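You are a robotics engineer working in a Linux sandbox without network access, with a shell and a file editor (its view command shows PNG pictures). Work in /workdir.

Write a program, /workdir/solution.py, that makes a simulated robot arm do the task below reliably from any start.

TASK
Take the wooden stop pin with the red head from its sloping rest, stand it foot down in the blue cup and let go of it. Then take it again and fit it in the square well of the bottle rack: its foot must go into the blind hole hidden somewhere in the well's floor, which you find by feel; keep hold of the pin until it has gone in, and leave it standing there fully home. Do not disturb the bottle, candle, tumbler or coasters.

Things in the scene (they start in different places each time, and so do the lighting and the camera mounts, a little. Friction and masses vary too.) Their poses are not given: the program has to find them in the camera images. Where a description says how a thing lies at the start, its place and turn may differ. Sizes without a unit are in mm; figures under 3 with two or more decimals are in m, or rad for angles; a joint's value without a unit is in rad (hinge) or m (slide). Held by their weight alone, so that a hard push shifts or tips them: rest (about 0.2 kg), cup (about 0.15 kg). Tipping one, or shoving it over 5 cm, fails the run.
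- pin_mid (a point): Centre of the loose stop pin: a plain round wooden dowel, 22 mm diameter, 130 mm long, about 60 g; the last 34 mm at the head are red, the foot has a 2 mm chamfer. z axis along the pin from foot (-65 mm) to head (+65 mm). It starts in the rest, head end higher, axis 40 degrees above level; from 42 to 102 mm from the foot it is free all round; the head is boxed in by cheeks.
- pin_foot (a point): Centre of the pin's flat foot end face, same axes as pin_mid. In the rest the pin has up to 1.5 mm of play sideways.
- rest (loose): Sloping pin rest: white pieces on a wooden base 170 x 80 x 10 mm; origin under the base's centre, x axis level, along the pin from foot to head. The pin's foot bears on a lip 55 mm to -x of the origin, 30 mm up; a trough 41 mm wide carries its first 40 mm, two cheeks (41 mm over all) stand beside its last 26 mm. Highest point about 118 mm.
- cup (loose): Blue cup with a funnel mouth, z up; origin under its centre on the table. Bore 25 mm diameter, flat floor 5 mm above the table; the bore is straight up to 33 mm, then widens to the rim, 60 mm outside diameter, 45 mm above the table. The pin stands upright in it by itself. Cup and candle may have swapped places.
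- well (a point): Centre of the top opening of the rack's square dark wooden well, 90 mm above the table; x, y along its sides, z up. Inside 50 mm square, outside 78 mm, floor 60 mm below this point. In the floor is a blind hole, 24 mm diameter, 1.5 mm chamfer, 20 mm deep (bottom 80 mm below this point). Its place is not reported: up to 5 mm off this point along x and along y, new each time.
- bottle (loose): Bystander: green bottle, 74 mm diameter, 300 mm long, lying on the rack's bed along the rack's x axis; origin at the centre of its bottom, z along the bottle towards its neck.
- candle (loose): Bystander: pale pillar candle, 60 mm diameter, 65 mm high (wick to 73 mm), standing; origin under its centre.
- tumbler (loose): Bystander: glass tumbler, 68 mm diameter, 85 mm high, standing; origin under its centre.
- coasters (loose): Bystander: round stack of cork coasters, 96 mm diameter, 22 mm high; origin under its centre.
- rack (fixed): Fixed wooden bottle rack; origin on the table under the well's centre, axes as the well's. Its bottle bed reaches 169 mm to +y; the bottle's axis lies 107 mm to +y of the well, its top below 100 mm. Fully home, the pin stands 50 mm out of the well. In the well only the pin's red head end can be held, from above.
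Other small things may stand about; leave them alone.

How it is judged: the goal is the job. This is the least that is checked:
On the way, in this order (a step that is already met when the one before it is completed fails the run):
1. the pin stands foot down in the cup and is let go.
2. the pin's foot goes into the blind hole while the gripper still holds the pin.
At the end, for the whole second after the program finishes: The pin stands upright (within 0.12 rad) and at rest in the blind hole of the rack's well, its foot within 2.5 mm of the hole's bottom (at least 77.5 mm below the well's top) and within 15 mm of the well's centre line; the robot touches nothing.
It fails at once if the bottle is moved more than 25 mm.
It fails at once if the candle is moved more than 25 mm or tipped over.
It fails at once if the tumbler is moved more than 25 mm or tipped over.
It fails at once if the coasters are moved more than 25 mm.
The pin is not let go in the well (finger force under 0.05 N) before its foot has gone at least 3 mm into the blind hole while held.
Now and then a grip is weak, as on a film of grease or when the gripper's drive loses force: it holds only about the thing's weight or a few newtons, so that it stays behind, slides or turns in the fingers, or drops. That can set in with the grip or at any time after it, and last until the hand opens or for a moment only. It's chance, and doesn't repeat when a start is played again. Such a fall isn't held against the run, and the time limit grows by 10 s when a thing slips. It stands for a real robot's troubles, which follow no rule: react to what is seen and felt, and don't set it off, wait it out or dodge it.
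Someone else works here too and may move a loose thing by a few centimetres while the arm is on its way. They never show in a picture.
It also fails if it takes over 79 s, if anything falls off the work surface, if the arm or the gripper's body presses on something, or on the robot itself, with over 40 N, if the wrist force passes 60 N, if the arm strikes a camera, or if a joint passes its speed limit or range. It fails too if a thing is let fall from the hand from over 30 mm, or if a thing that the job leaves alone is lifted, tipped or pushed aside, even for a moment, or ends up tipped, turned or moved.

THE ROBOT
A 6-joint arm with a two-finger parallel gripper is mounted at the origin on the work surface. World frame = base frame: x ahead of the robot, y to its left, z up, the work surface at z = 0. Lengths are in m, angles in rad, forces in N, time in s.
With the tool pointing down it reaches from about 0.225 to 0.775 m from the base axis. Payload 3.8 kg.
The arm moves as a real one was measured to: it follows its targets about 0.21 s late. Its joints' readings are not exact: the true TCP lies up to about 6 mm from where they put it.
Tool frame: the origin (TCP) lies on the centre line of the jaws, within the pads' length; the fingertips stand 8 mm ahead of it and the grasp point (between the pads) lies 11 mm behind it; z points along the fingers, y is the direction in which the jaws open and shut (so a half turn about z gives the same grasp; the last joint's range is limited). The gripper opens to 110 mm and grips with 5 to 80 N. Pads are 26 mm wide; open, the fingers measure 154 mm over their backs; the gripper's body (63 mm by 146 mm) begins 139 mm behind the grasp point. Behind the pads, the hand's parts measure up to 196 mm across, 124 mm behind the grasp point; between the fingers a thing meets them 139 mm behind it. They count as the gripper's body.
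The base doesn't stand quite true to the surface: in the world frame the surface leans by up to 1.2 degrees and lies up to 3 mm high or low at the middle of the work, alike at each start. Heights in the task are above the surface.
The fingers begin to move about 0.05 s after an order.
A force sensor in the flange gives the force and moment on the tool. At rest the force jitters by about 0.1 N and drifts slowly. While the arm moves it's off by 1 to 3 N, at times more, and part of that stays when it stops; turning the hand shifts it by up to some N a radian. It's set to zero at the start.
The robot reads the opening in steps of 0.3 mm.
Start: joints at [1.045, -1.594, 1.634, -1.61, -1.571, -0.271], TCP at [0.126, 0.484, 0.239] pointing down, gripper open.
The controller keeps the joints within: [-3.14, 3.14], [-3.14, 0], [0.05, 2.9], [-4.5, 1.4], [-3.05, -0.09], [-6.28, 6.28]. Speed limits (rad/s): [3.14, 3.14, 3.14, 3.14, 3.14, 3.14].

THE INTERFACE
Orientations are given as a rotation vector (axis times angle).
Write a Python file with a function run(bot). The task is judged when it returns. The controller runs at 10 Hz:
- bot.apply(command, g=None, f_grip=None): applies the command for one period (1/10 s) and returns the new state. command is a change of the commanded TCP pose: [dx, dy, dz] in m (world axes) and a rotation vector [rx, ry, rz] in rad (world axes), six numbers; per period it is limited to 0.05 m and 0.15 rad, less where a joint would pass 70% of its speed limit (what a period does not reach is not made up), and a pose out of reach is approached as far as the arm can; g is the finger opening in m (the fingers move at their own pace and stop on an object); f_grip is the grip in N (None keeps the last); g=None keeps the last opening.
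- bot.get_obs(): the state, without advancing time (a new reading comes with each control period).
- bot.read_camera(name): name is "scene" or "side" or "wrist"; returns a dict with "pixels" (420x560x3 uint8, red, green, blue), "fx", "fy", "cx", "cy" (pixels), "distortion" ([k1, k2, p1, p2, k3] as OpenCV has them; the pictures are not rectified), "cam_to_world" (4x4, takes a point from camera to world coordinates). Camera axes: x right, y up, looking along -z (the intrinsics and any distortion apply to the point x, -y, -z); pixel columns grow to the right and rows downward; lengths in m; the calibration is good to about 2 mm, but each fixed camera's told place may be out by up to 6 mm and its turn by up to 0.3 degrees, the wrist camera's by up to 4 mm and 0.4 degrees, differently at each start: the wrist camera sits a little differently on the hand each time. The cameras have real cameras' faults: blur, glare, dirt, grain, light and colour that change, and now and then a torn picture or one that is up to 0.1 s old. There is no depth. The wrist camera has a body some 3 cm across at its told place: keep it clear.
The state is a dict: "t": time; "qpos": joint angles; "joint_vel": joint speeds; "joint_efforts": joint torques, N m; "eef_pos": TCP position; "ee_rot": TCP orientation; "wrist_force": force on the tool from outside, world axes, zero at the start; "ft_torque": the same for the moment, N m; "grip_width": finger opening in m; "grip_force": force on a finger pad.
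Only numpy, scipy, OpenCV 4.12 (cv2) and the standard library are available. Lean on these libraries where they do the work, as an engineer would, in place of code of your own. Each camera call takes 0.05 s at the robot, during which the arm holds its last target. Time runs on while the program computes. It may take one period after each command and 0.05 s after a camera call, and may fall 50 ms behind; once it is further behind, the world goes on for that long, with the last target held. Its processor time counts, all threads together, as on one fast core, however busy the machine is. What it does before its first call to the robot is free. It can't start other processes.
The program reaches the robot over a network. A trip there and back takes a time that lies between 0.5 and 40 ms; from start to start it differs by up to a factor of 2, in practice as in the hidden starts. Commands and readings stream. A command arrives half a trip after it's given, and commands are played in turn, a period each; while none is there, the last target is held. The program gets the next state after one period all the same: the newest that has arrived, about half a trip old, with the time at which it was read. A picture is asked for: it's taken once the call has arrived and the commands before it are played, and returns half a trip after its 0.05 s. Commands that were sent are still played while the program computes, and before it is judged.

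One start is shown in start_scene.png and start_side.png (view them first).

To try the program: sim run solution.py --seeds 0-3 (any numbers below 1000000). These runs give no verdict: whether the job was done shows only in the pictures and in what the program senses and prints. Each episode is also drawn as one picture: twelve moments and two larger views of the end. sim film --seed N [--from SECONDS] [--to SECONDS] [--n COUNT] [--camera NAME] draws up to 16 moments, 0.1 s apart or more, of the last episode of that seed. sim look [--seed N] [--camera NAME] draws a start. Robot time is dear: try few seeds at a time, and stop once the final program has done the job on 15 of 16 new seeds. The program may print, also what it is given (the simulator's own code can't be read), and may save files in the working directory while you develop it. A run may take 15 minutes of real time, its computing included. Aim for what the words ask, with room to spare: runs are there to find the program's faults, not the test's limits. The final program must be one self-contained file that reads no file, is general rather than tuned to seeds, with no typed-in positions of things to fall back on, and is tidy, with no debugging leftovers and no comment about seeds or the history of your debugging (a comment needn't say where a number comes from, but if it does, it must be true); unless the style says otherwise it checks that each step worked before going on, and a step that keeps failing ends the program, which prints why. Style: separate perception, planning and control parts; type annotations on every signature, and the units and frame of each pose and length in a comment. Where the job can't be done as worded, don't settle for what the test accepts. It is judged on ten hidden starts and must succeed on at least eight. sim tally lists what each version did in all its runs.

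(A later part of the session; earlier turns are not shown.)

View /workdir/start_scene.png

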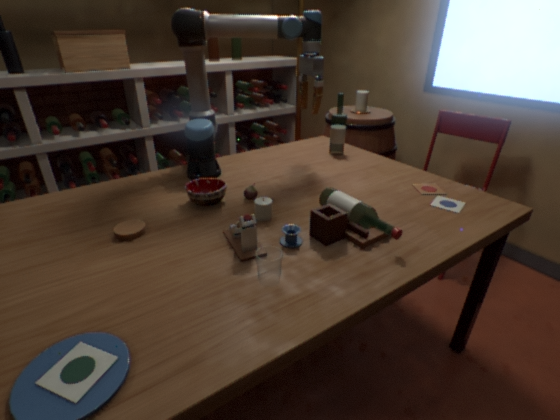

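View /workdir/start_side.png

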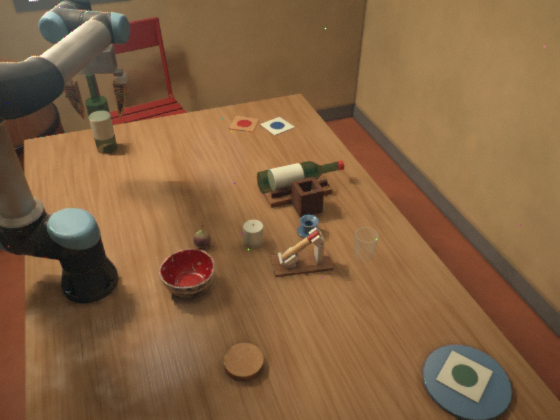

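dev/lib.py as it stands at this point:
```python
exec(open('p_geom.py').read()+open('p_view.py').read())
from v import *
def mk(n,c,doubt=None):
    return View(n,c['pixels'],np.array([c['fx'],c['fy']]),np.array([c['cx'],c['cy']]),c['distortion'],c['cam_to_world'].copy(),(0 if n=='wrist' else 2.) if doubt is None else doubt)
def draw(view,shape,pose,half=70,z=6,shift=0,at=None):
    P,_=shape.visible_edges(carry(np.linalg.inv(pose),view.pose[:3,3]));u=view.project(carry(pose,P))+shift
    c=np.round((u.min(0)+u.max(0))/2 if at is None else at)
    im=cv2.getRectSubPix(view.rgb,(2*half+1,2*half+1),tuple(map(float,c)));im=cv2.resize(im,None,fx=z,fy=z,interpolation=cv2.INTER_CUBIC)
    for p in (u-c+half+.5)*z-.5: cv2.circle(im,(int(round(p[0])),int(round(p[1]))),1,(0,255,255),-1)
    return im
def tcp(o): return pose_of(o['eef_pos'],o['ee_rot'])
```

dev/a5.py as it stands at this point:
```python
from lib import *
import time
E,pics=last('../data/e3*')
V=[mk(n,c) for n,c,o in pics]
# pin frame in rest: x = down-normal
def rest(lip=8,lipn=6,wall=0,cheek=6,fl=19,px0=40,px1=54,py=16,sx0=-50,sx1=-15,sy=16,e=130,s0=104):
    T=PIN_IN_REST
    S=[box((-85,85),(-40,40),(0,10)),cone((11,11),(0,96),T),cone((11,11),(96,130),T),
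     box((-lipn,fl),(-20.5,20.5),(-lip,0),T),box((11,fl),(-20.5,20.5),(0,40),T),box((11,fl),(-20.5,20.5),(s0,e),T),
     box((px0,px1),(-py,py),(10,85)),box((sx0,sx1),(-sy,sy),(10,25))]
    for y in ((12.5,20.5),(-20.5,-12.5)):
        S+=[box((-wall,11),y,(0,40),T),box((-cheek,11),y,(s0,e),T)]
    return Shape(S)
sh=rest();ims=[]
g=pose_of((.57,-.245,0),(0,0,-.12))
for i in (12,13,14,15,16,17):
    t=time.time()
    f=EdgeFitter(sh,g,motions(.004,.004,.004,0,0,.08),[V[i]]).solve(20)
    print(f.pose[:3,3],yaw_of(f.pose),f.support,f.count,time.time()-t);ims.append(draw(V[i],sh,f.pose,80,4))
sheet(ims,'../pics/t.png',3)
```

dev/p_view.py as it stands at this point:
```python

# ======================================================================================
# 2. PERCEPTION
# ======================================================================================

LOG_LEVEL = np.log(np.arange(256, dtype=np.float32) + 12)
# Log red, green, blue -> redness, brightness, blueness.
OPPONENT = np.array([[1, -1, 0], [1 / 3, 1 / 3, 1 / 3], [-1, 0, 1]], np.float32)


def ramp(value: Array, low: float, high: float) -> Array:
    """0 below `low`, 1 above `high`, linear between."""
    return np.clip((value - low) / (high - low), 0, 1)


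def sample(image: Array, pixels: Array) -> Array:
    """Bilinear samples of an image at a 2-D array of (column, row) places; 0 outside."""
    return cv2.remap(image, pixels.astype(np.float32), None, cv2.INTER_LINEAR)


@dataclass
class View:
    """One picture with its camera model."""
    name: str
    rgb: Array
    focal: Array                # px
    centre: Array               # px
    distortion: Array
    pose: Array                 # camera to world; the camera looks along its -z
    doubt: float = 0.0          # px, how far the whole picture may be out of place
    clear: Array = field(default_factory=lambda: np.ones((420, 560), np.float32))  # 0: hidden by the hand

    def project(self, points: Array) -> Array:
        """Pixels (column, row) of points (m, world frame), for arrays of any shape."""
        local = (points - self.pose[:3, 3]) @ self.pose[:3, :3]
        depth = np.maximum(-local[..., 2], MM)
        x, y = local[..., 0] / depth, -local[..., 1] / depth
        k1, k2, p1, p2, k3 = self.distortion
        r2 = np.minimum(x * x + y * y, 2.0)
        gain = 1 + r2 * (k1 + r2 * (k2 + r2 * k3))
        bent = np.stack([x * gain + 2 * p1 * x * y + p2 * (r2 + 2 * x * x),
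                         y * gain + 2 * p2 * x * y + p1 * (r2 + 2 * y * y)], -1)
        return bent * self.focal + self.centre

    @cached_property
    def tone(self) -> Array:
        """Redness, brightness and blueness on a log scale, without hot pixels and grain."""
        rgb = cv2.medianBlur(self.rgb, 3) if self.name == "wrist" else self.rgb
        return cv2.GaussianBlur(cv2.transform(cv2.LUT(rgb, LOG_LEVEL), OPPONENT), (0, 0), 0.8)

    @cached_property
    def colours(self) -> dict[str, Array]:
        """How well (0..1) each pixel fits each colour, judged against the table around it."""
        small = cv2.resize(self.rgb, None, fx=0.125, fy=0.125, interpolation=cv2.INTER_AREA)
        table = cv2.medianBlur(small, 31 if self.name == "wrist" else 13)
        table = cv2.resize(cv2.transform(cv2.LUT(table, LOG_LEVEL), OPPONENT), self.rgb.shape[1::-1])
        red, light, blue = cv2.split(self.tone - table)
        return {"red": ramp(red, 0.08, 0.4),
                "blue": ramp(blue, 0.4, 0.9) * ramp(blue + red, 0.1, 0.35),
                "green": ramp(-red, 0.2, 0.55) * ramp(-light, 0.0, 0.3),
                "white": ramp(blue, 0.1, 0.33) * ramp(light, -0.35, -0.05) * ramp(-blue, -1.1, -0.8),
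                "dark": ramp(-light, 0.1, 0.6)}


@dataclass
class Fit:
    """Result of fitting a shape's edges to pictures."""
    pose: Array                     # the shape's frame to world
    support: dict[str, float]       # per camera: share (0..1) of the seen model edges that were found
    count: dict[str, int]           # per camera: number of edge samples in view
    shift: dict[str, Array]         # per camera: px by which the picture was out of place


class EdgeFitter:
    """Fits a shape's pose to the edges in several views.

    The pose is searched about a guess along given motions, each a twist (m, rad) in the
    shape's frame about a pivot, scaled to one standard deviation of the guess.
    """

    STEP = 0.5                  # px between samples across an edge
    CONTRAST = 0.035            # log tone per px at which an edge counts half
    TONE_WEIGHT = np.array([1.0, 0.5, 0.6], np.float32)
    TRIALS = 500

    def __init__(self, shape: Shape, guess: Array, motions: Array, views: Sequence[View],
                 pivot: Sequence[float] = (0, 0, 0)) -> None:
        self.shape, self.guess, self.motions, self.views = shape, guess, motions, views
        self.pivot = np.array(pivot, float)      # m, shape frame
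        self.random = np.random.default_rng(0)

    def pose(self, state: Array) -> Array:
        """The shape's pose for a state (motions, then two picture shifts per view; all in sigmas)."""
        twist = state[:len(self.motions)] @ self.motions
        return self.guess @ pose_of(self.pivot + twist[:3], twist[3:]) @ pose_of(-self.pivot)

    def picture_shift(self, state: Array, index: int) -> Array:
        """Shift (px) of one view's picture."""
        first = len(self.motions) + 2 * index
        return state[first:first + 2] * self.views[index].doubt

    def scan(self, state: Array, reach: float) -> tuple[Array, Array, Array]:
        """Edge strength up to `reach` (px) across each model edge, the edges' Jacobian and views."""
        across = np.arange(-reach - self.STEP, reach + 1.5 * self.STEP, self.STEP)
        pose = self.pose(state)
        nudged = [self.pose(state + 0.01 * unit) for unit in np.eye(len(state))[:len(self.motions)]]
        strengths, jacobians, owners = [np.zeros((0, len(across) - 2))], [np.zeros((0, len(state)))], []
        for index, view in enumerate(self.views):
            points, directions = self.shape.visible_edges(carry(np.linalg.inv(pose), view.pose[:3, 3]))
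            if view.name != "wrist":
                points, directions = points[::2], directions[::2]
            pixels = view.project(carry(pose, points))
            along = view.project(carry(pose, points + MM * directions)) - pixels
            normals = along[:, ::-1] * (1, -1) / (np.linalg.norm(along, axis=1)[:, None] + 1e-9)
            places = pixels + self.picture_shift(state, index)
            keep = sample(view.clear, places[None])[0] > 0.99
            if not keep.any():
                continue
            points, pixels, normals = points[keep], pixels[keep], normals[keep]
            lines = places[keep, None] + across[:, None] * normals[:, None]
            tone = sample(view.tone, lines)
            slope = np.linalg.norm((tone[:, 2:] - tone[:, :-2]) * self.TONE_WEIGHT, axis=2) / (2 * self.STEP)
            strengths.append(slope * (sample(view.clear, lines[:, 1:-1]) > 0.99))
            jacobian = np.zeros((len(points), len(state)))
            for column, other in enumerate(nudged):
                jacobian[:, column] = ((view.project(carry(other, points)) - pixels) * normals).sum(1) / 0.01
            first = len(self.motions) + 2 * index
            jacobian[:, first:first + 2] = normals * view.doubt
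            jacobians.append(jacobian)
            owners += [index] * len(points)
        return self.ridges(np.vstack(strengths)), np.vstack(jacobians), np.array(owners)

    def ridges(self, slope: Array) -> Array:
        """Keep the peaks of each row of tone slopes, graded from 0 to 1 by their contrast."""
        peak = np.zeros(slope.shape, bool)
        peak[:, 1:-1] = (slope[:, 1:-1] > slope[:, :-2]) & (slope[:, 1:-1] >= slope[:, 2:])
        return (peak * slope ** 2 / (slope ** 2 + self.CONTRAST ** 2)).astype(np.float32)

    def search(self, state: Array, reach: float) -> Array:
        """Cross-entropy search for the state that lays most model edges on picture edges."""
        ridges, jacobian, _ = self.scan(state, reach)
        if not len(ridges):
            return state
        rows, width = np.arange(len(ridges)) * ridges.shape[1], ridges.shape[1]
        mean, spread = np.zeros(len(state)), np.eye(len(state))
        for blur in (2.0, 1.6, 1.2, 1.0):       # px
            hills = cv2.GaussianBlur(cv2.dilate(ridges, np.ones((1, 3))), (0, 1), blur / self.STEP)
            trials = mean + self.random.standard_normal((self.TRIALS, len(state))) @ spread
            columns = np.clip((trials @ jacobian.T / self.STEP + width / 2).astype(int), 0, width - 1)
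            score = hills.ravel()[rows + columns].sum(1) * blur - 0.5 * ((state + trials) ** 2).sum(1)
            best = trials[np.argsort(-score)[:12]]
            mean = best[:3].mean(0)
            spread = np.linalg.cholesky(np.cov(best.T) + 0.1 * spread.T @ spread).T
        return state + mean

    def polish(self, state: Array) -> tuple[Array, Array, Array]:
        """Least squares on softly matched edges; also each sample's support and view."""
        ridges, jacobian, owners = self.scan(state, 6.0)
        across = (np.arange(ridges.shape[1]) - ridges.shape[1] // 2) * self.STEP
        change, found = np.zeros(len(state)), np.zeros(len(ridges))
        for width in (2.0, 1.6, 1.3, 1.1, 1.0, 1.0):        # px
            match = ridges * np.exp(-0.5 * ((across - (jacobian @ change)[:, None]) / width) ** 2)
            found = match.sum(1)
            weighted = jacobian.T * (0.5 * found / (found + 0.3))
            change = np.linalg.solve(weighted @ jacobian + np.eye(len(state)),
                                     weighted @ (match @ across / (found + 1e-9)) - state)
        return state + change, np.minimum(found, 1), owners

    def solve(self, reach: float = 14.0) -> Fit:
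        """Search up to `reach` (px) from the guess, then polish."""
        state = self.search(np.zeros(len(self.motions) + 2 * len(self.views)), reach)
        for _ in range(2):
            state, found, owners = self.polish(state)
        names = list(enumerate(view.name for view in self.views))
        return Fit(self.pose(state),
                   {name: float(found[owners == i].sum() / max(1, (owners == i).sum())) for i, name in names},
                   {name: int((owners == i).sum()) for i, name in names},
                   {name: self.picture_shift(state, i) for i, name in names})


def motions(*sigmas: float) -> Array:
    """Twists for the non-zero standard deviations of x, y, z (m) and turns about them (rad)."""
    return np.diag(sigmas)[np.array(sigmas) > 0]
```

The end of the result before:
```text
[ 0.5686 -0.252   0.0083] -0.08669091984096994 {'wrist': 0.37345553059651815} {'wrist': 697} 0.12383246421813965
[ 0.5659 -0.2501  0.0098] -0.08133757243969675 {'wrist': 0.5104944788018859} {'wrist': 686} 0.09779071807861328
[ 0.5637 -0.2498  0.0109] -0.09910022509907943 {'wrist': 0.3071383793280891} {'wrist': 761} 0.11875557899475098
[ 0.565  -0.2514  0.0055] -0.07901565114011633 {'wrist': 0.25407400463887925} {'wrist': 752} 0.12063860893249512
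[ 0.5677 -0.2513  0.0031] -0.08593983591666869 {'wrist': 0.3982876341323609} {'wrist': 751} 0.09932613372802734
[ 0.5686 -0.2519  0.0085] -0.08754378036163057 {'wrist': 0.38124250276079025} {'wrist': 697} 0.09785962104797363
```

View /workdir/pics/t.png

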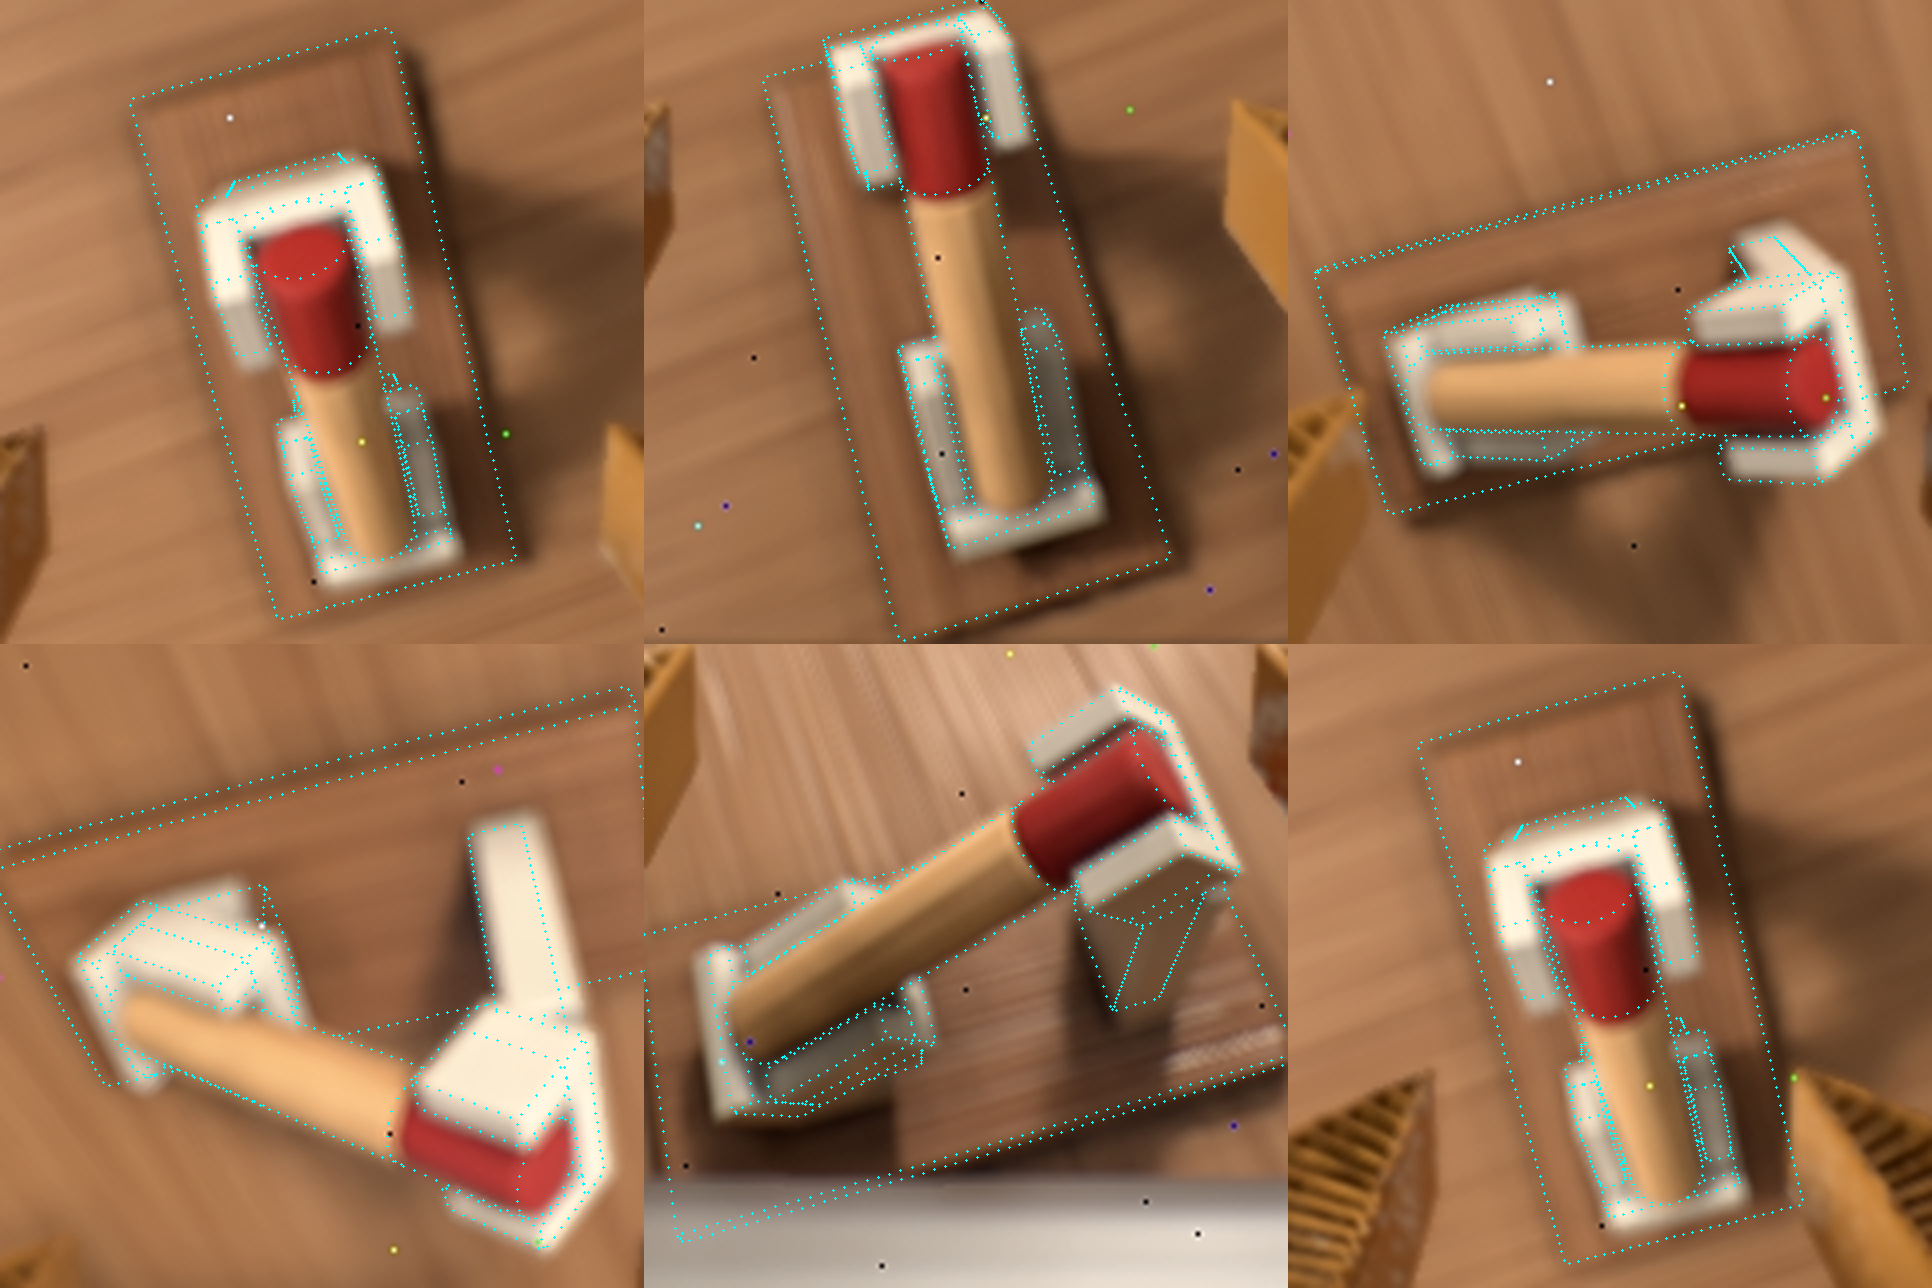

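```bash
cd /workdir/dev; cat > a6.py <<'EOF'
from lib import *
S=[pickle.load(open(f,'rb')) for f in sorted(glob.glob('../data/s_*'))]
n,c,o=S[0][2]
avg=np.mean([s[2][1]['pixels']/s[2][1]['pixels'].mean()*130 for s in S],0).clip(0,255).astype(np.uint8)
def hand(w,L=105,th=24,xb=13,xt=13):
    out=[]
    for s in(1,-1):
        h=w*500
        out.append(Solid(rectangle((-xb,xb),(s*h,s*(h+th)),-L)*MM,rectangle((-xt,xt),(s*h,s*(h+1)),8)*MM))
    out.append(box((-31.5,31.5),(-73,73),(-200,-150)))
    return Shape(out)
v=mk(n,dict(c,pixels=avg))
ims=[draw(v,hand(.11),tcp(o),280,3,at=np.array([280,280]))[500:1250]]
v=mk(n,S[3][2][1])
ims.append(draw(v,hand(.11),tcp(o),280,3,at=np.array([280,280]))[500:1250])
sheet(ims,'../pics/t.png',1)
EOF
python3 a6.py
```

View /workdir/pics/t.png

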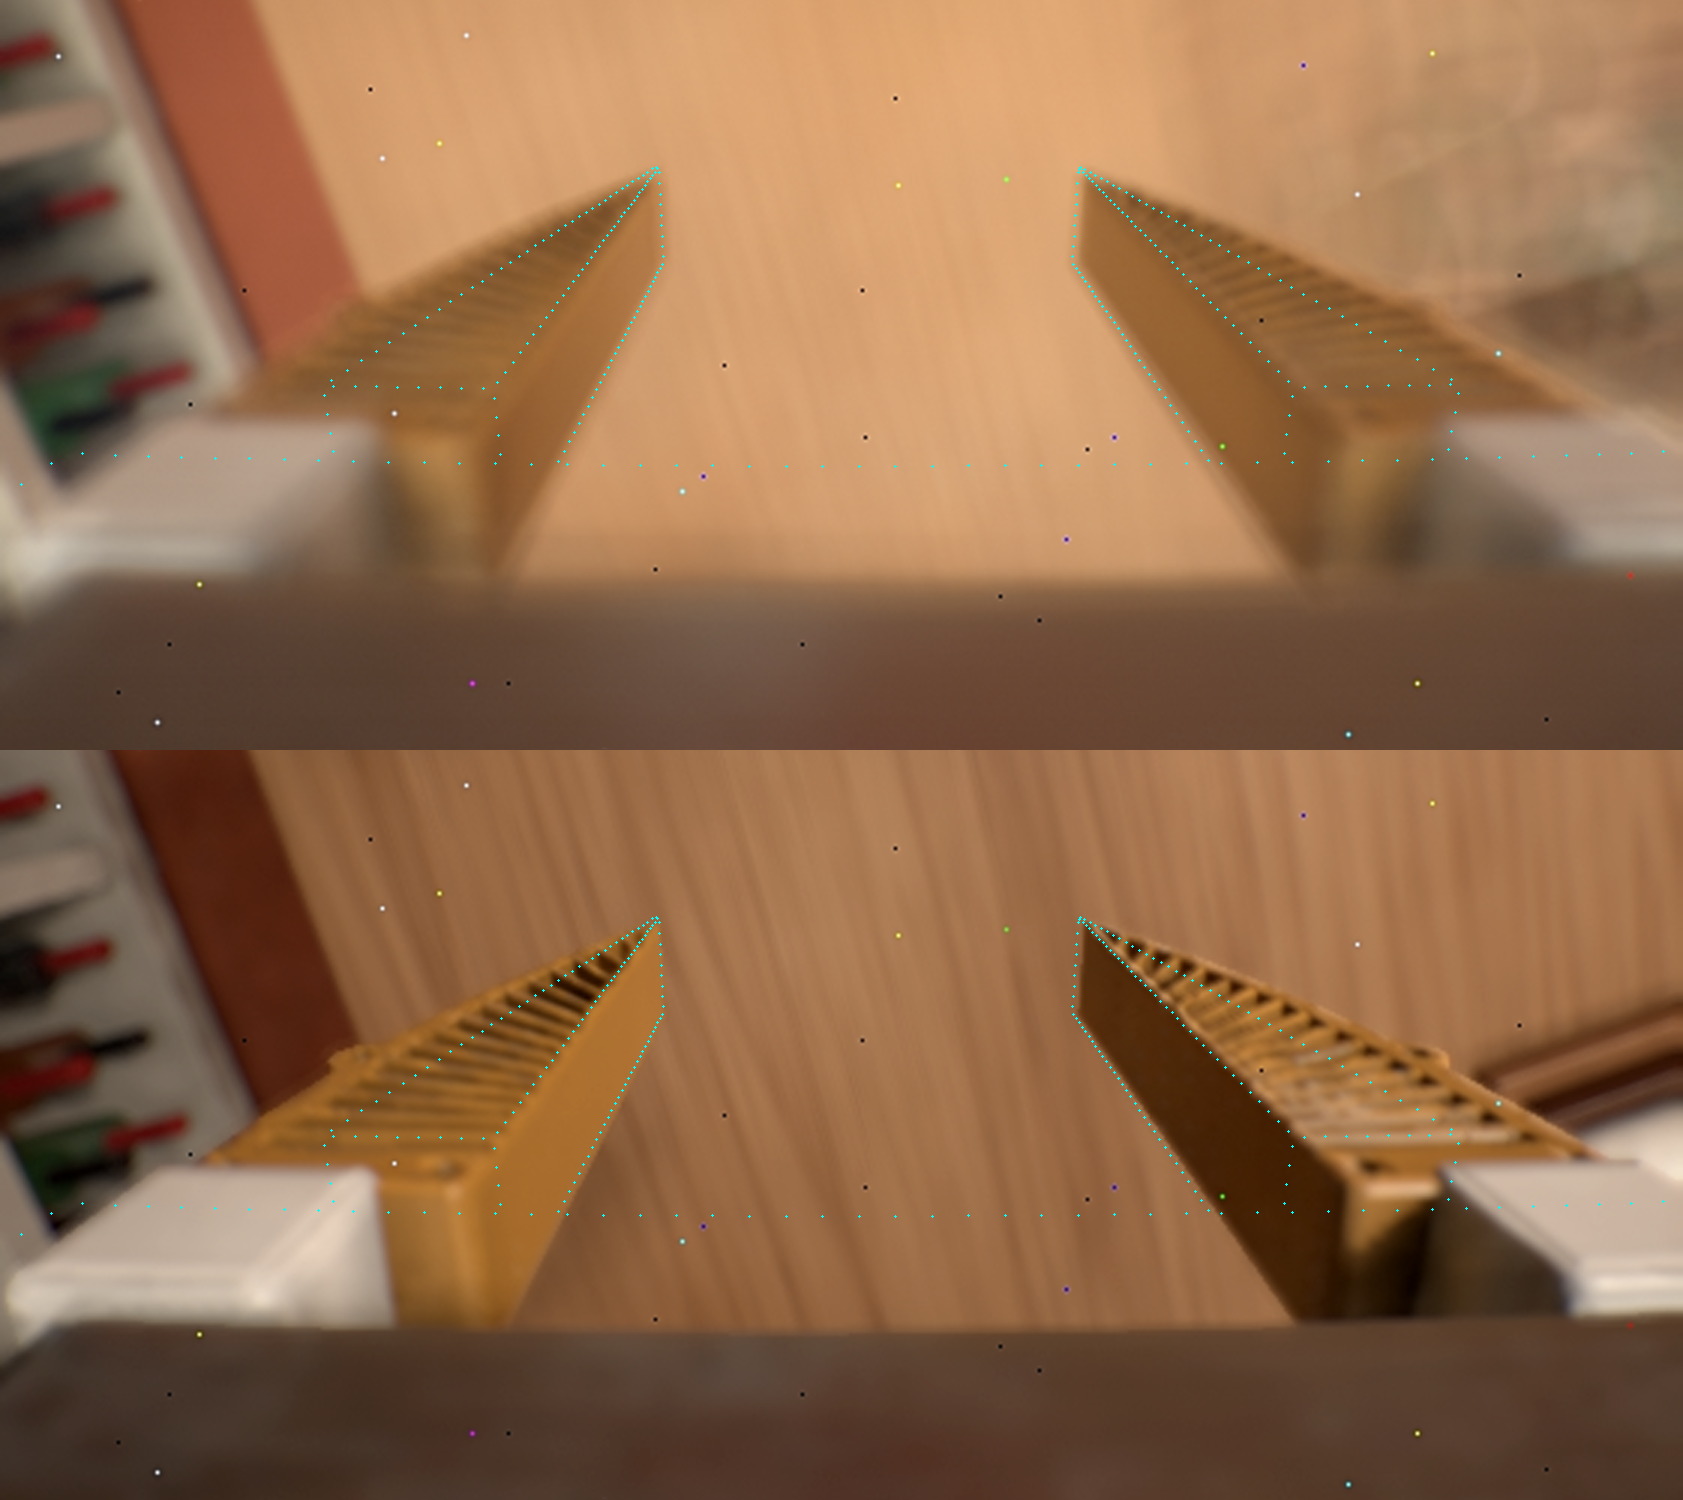

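```bash
cd /workdir/dev; python3 - <<'EOF'
s=open('p_view.py').read()
s=s.replace('''    @cached_property
    def tone(self) -> Array:
        """Redness, brightness and blueness on a log scale, without hot pixels and grain."""
        rgb = cv2.medianBlur(self.rgb, 3) if self.name == "wrist" else self.rgb
        return cv2.GaussianBlur(cv2.transform(cv2.LUT(rgb, LOG_LEVEL), OPPONENT), (0, 0), 0.8)
''','''    @cached_property
    def smooth(self) -> Array:
        """The picture without hot pixels and grain, lifted off black."""
        rgb = cv2.medianBlur(self.rgb, 3) if self.name == "wrist" else self.rgb
        return cv2.GaussianBlur(rgb.astype(np.float32) + BLACK_LIFT, (0, 0), 0.8)
''')
s=s.replace('LOG_LEVEL = np.log(np.arange(256, dtype=np.float32) + 12)','BLACK_LIFT = 12                 # grey levels; keeps the noise in dark places out of colour ratios')
s=s.replace('''        table = cv2.resize(cv2.transform(cv2.LUT(table, LOG_LEVEL), OPPONENT), self.rgb.shape[1::-1])
        red, light, blue = cv2.split(self.tone - table)''','''        table = cv2.resize(table.astype(np.float32) + BLACK_LIFT, self.rgb.shape[1::-1])
        red, light, blue = cv2.split(cv2.transform(cv2.log(self.smooth / table), OPPONENT))''')
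s=s.replace('''            tone = sample(view.tone, lines)
            slope = np.linalg.norm((tone[:, 2:] - tone[:, :-2]) * self.TONE_WEIGHT, axis=2) / (2 * self.STEP)
''','''            rgb = sample(view.smooth, lines)
            change = (rgb[:, 2:] - rgb[:, :-2]) / (2 * self.STEP * rgb.mean(1, keepdims=True))
            slope = np.sqrt(cv2.transform(cv2.transform(change, OPPONENT) ** 2, self.TONE_WEIGHT ** 2))
''')
s=s.replace("TONE_WEIGHT = np.array([1.0, 0.5, 0.6], np.float32)","TONE_WEIGHT = np.array([[1.0, 0.5, 0.6]], np.float32)")
s=s.replace("TRIALS = 500","TRIALS = 400")
s=s.replace("rgb.mean(1, keepdims=True))","rgb.mean(1, keepdims=True) + 1)")
open('p_view.py','w').write(s)
EOF
cat > a7.py <<'EOF'
from lib import *
import time
S=[pickle.load(open(f,'rb')) for f in sorted(glob.glob('../data/s_*'))]
def fingers(w,th=33,t0=1.5,L=105):
    h=w*500
    return Shape([Solid(rectangle((-13,13),(s*h,s*(h+th)),-L)*MM,rectangle((-13,13),(s*h,s*(h+t0)),8)*MM) for s in(1,-1)])
for th,t0,L in [(33,1.5,105),(36,1.5,105),(39,1.5,105),(33,.3,105),(36,.3,105),(39,.3,105)]:
    out=[]
    for s in S:
        n,c,o=s[2];v=mk(n,c)
        f=EdgeFitter(fingers(.11,th,t0,L),tcp(o),motions(.002,.002,.002,.003,.003,.003),[v],(-.074,.007,-.213)).solve(12)
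        D=np.linalg.inv(tcp(o))@f.pose
        out.append(np.r_[D[:3,3]*1000,np.degrees(turn_between(np.eye(4),D)),f.support['wrist']])
    out=np.array(out);print(th,t0,out.mean(0),out.std(0))
    if (th,t0)==(36,1.5): print(out.round(2))
EOF
python3 a7.py; python3 a5.py
```

```text
33 1.5 [ 0.3264 -0.8124 -1.3309 -0.0186 -0.0153 -0.0477  0.4721] [1.5745 1.4471 1.9043 0.0961 0.0815 0.0947 0.087 ]
36 1.5 [ 0.1943 -0.8108 -1.5184  0.0038  0.0265 -0.021   0.4629] [1.5749 1.4803 1.994  0.1036 0.0604 0.1271 0.0779]
[[ 2.07 -2.2  -0.99 -0.1   0.2   0.    0.46]
 [ 2.49 -1.03 -1.91  0.13 -0.03  0.05  0.3 ]
 [ 1.29  1.5  -0.68 -0.09  0.11  0.05  0.52]
 [-0.33 -0.44 -5.18 -0.11  0.13 -0.24  0.52]
 [-2.42 -1.28  1.72 -0.11  0.01 -0.17  0.53]
 [-2.88 -2.1   3.    0.07  0.    0.1   0.47]
 [-0.28 -2.29 -2.44 -0.13  0.03 -0.19  0.46]
 [ 0.1   0.35 -3.71 -0.04  0.04 -0.14  0.51]
 [-0.04  0.7  -1.11  0.1   0.05  0.09  0.4 ]
 [-0.43 -2.89  0.2   0.03 -0.04  0.1   0.35]
 [ 2.15 -2.83 -0.07  0.07  0.1   0.13  0.51]
 [ 1.95  1.53 -1.08 -0.14 -0.01 -0.08  0.56]
 [ 0.52  2.19 -2.79 -0.09  0.03  0.12  0.5 ]
 [-2.09  0.09 -3.58  0.08 -0.02  0.01  0.51]
 [ 1.71 -1.66 -0.74 -0.03  0.02 -0.21  0.5 ]
 [-0.03 -3.25  2.09  0.22 -0.05  0.09  0.36]
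 [ 1.32 -0.2  -2.59  0.08  0.06  0.08  0.38]
 [ 1.6  -1.41 -0.98 -0.07  0.07 -0.01  0.28]
 [-2.25 -0.4  -5.03  0.12 -0.    0.02  0.47]
 [-0.27  1.37 -0.9   0.06 -0.01  0.14  0.42]
 [-1.31 -1.02 -1.61 -0.18 -0.02 -0.14  0.51]
 [-1.28 -1.09 -3.49  0.09 -0.07 -0.04  0.58]
 [ 1.15 -1.28 -1.98  0.01  0.01 -0.29  0.51]
 [ 1.91 -1.82 -2.61  0.08  0.03  0.02  0.5 ]]
39 1.5 [ 0.1927 -0.8233 -1.3495 -0.     -0.0026 -0.0252  0.4652] [1.6389 1.4942 2.0951 0.1175 0.0827 0.1347 0.0734]
33 0.3 [ 0.2559 -0.8208 -1.2686 -0.0218 -0.0585 -0.053   0.4673] [1.5225 1.4363 1.8319 0.0967 0.0803 0.1149 0.0864]
36 0.3 [ 0.1053 -0.8055 -1.1854  0.0041 -0.0102 -0.0054  0.4606] [1.574  1.4911 2.1487 0.1271 0.0588 0.1599 0.0818]
39 0.3 [ 0.0759 -0.8163 -1.1178 -0.0036 -0.0445 -0.0241  0.4607] [1.601  1.4742 2.1141 0.1003 0.0778 0.116  0.076 ]
[ 0.5675 -0.2519  0.0076] -0.08017859125574764 {'wrist': 0.43793589961184454} {'wrist': 699} 0.10042214393615723
[ 0.5658 -0.2507  0.0067] -0.08150912015282673 {'wrist': 0.5442714822460684} {'wrist': 685} 0.07505631446838379
[ 0.5669 -0.2526  0.0033] -0.08018654643709736 {'wrist': 0.322290273739746} {'wrist': 762} 0.08115506172180176
[ 0.5661 -0.2513  0.0061] -0.07791641623078639 {'wrist': 0.288139272336245} {'wrist': 752} 0.08572983741760254
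[ 0.5676 -0.2512  0.003 ] -0.08072262236715097 {'wrist': 0.4472522902570269} {'wrist': 753} 0.08516812324523926
[ 0.5677 -0.2519  0.0076] -0.08045159960410432 {'wrist': 0.44811148593792427} {'wrist': 698} 0.07747936248779297
```

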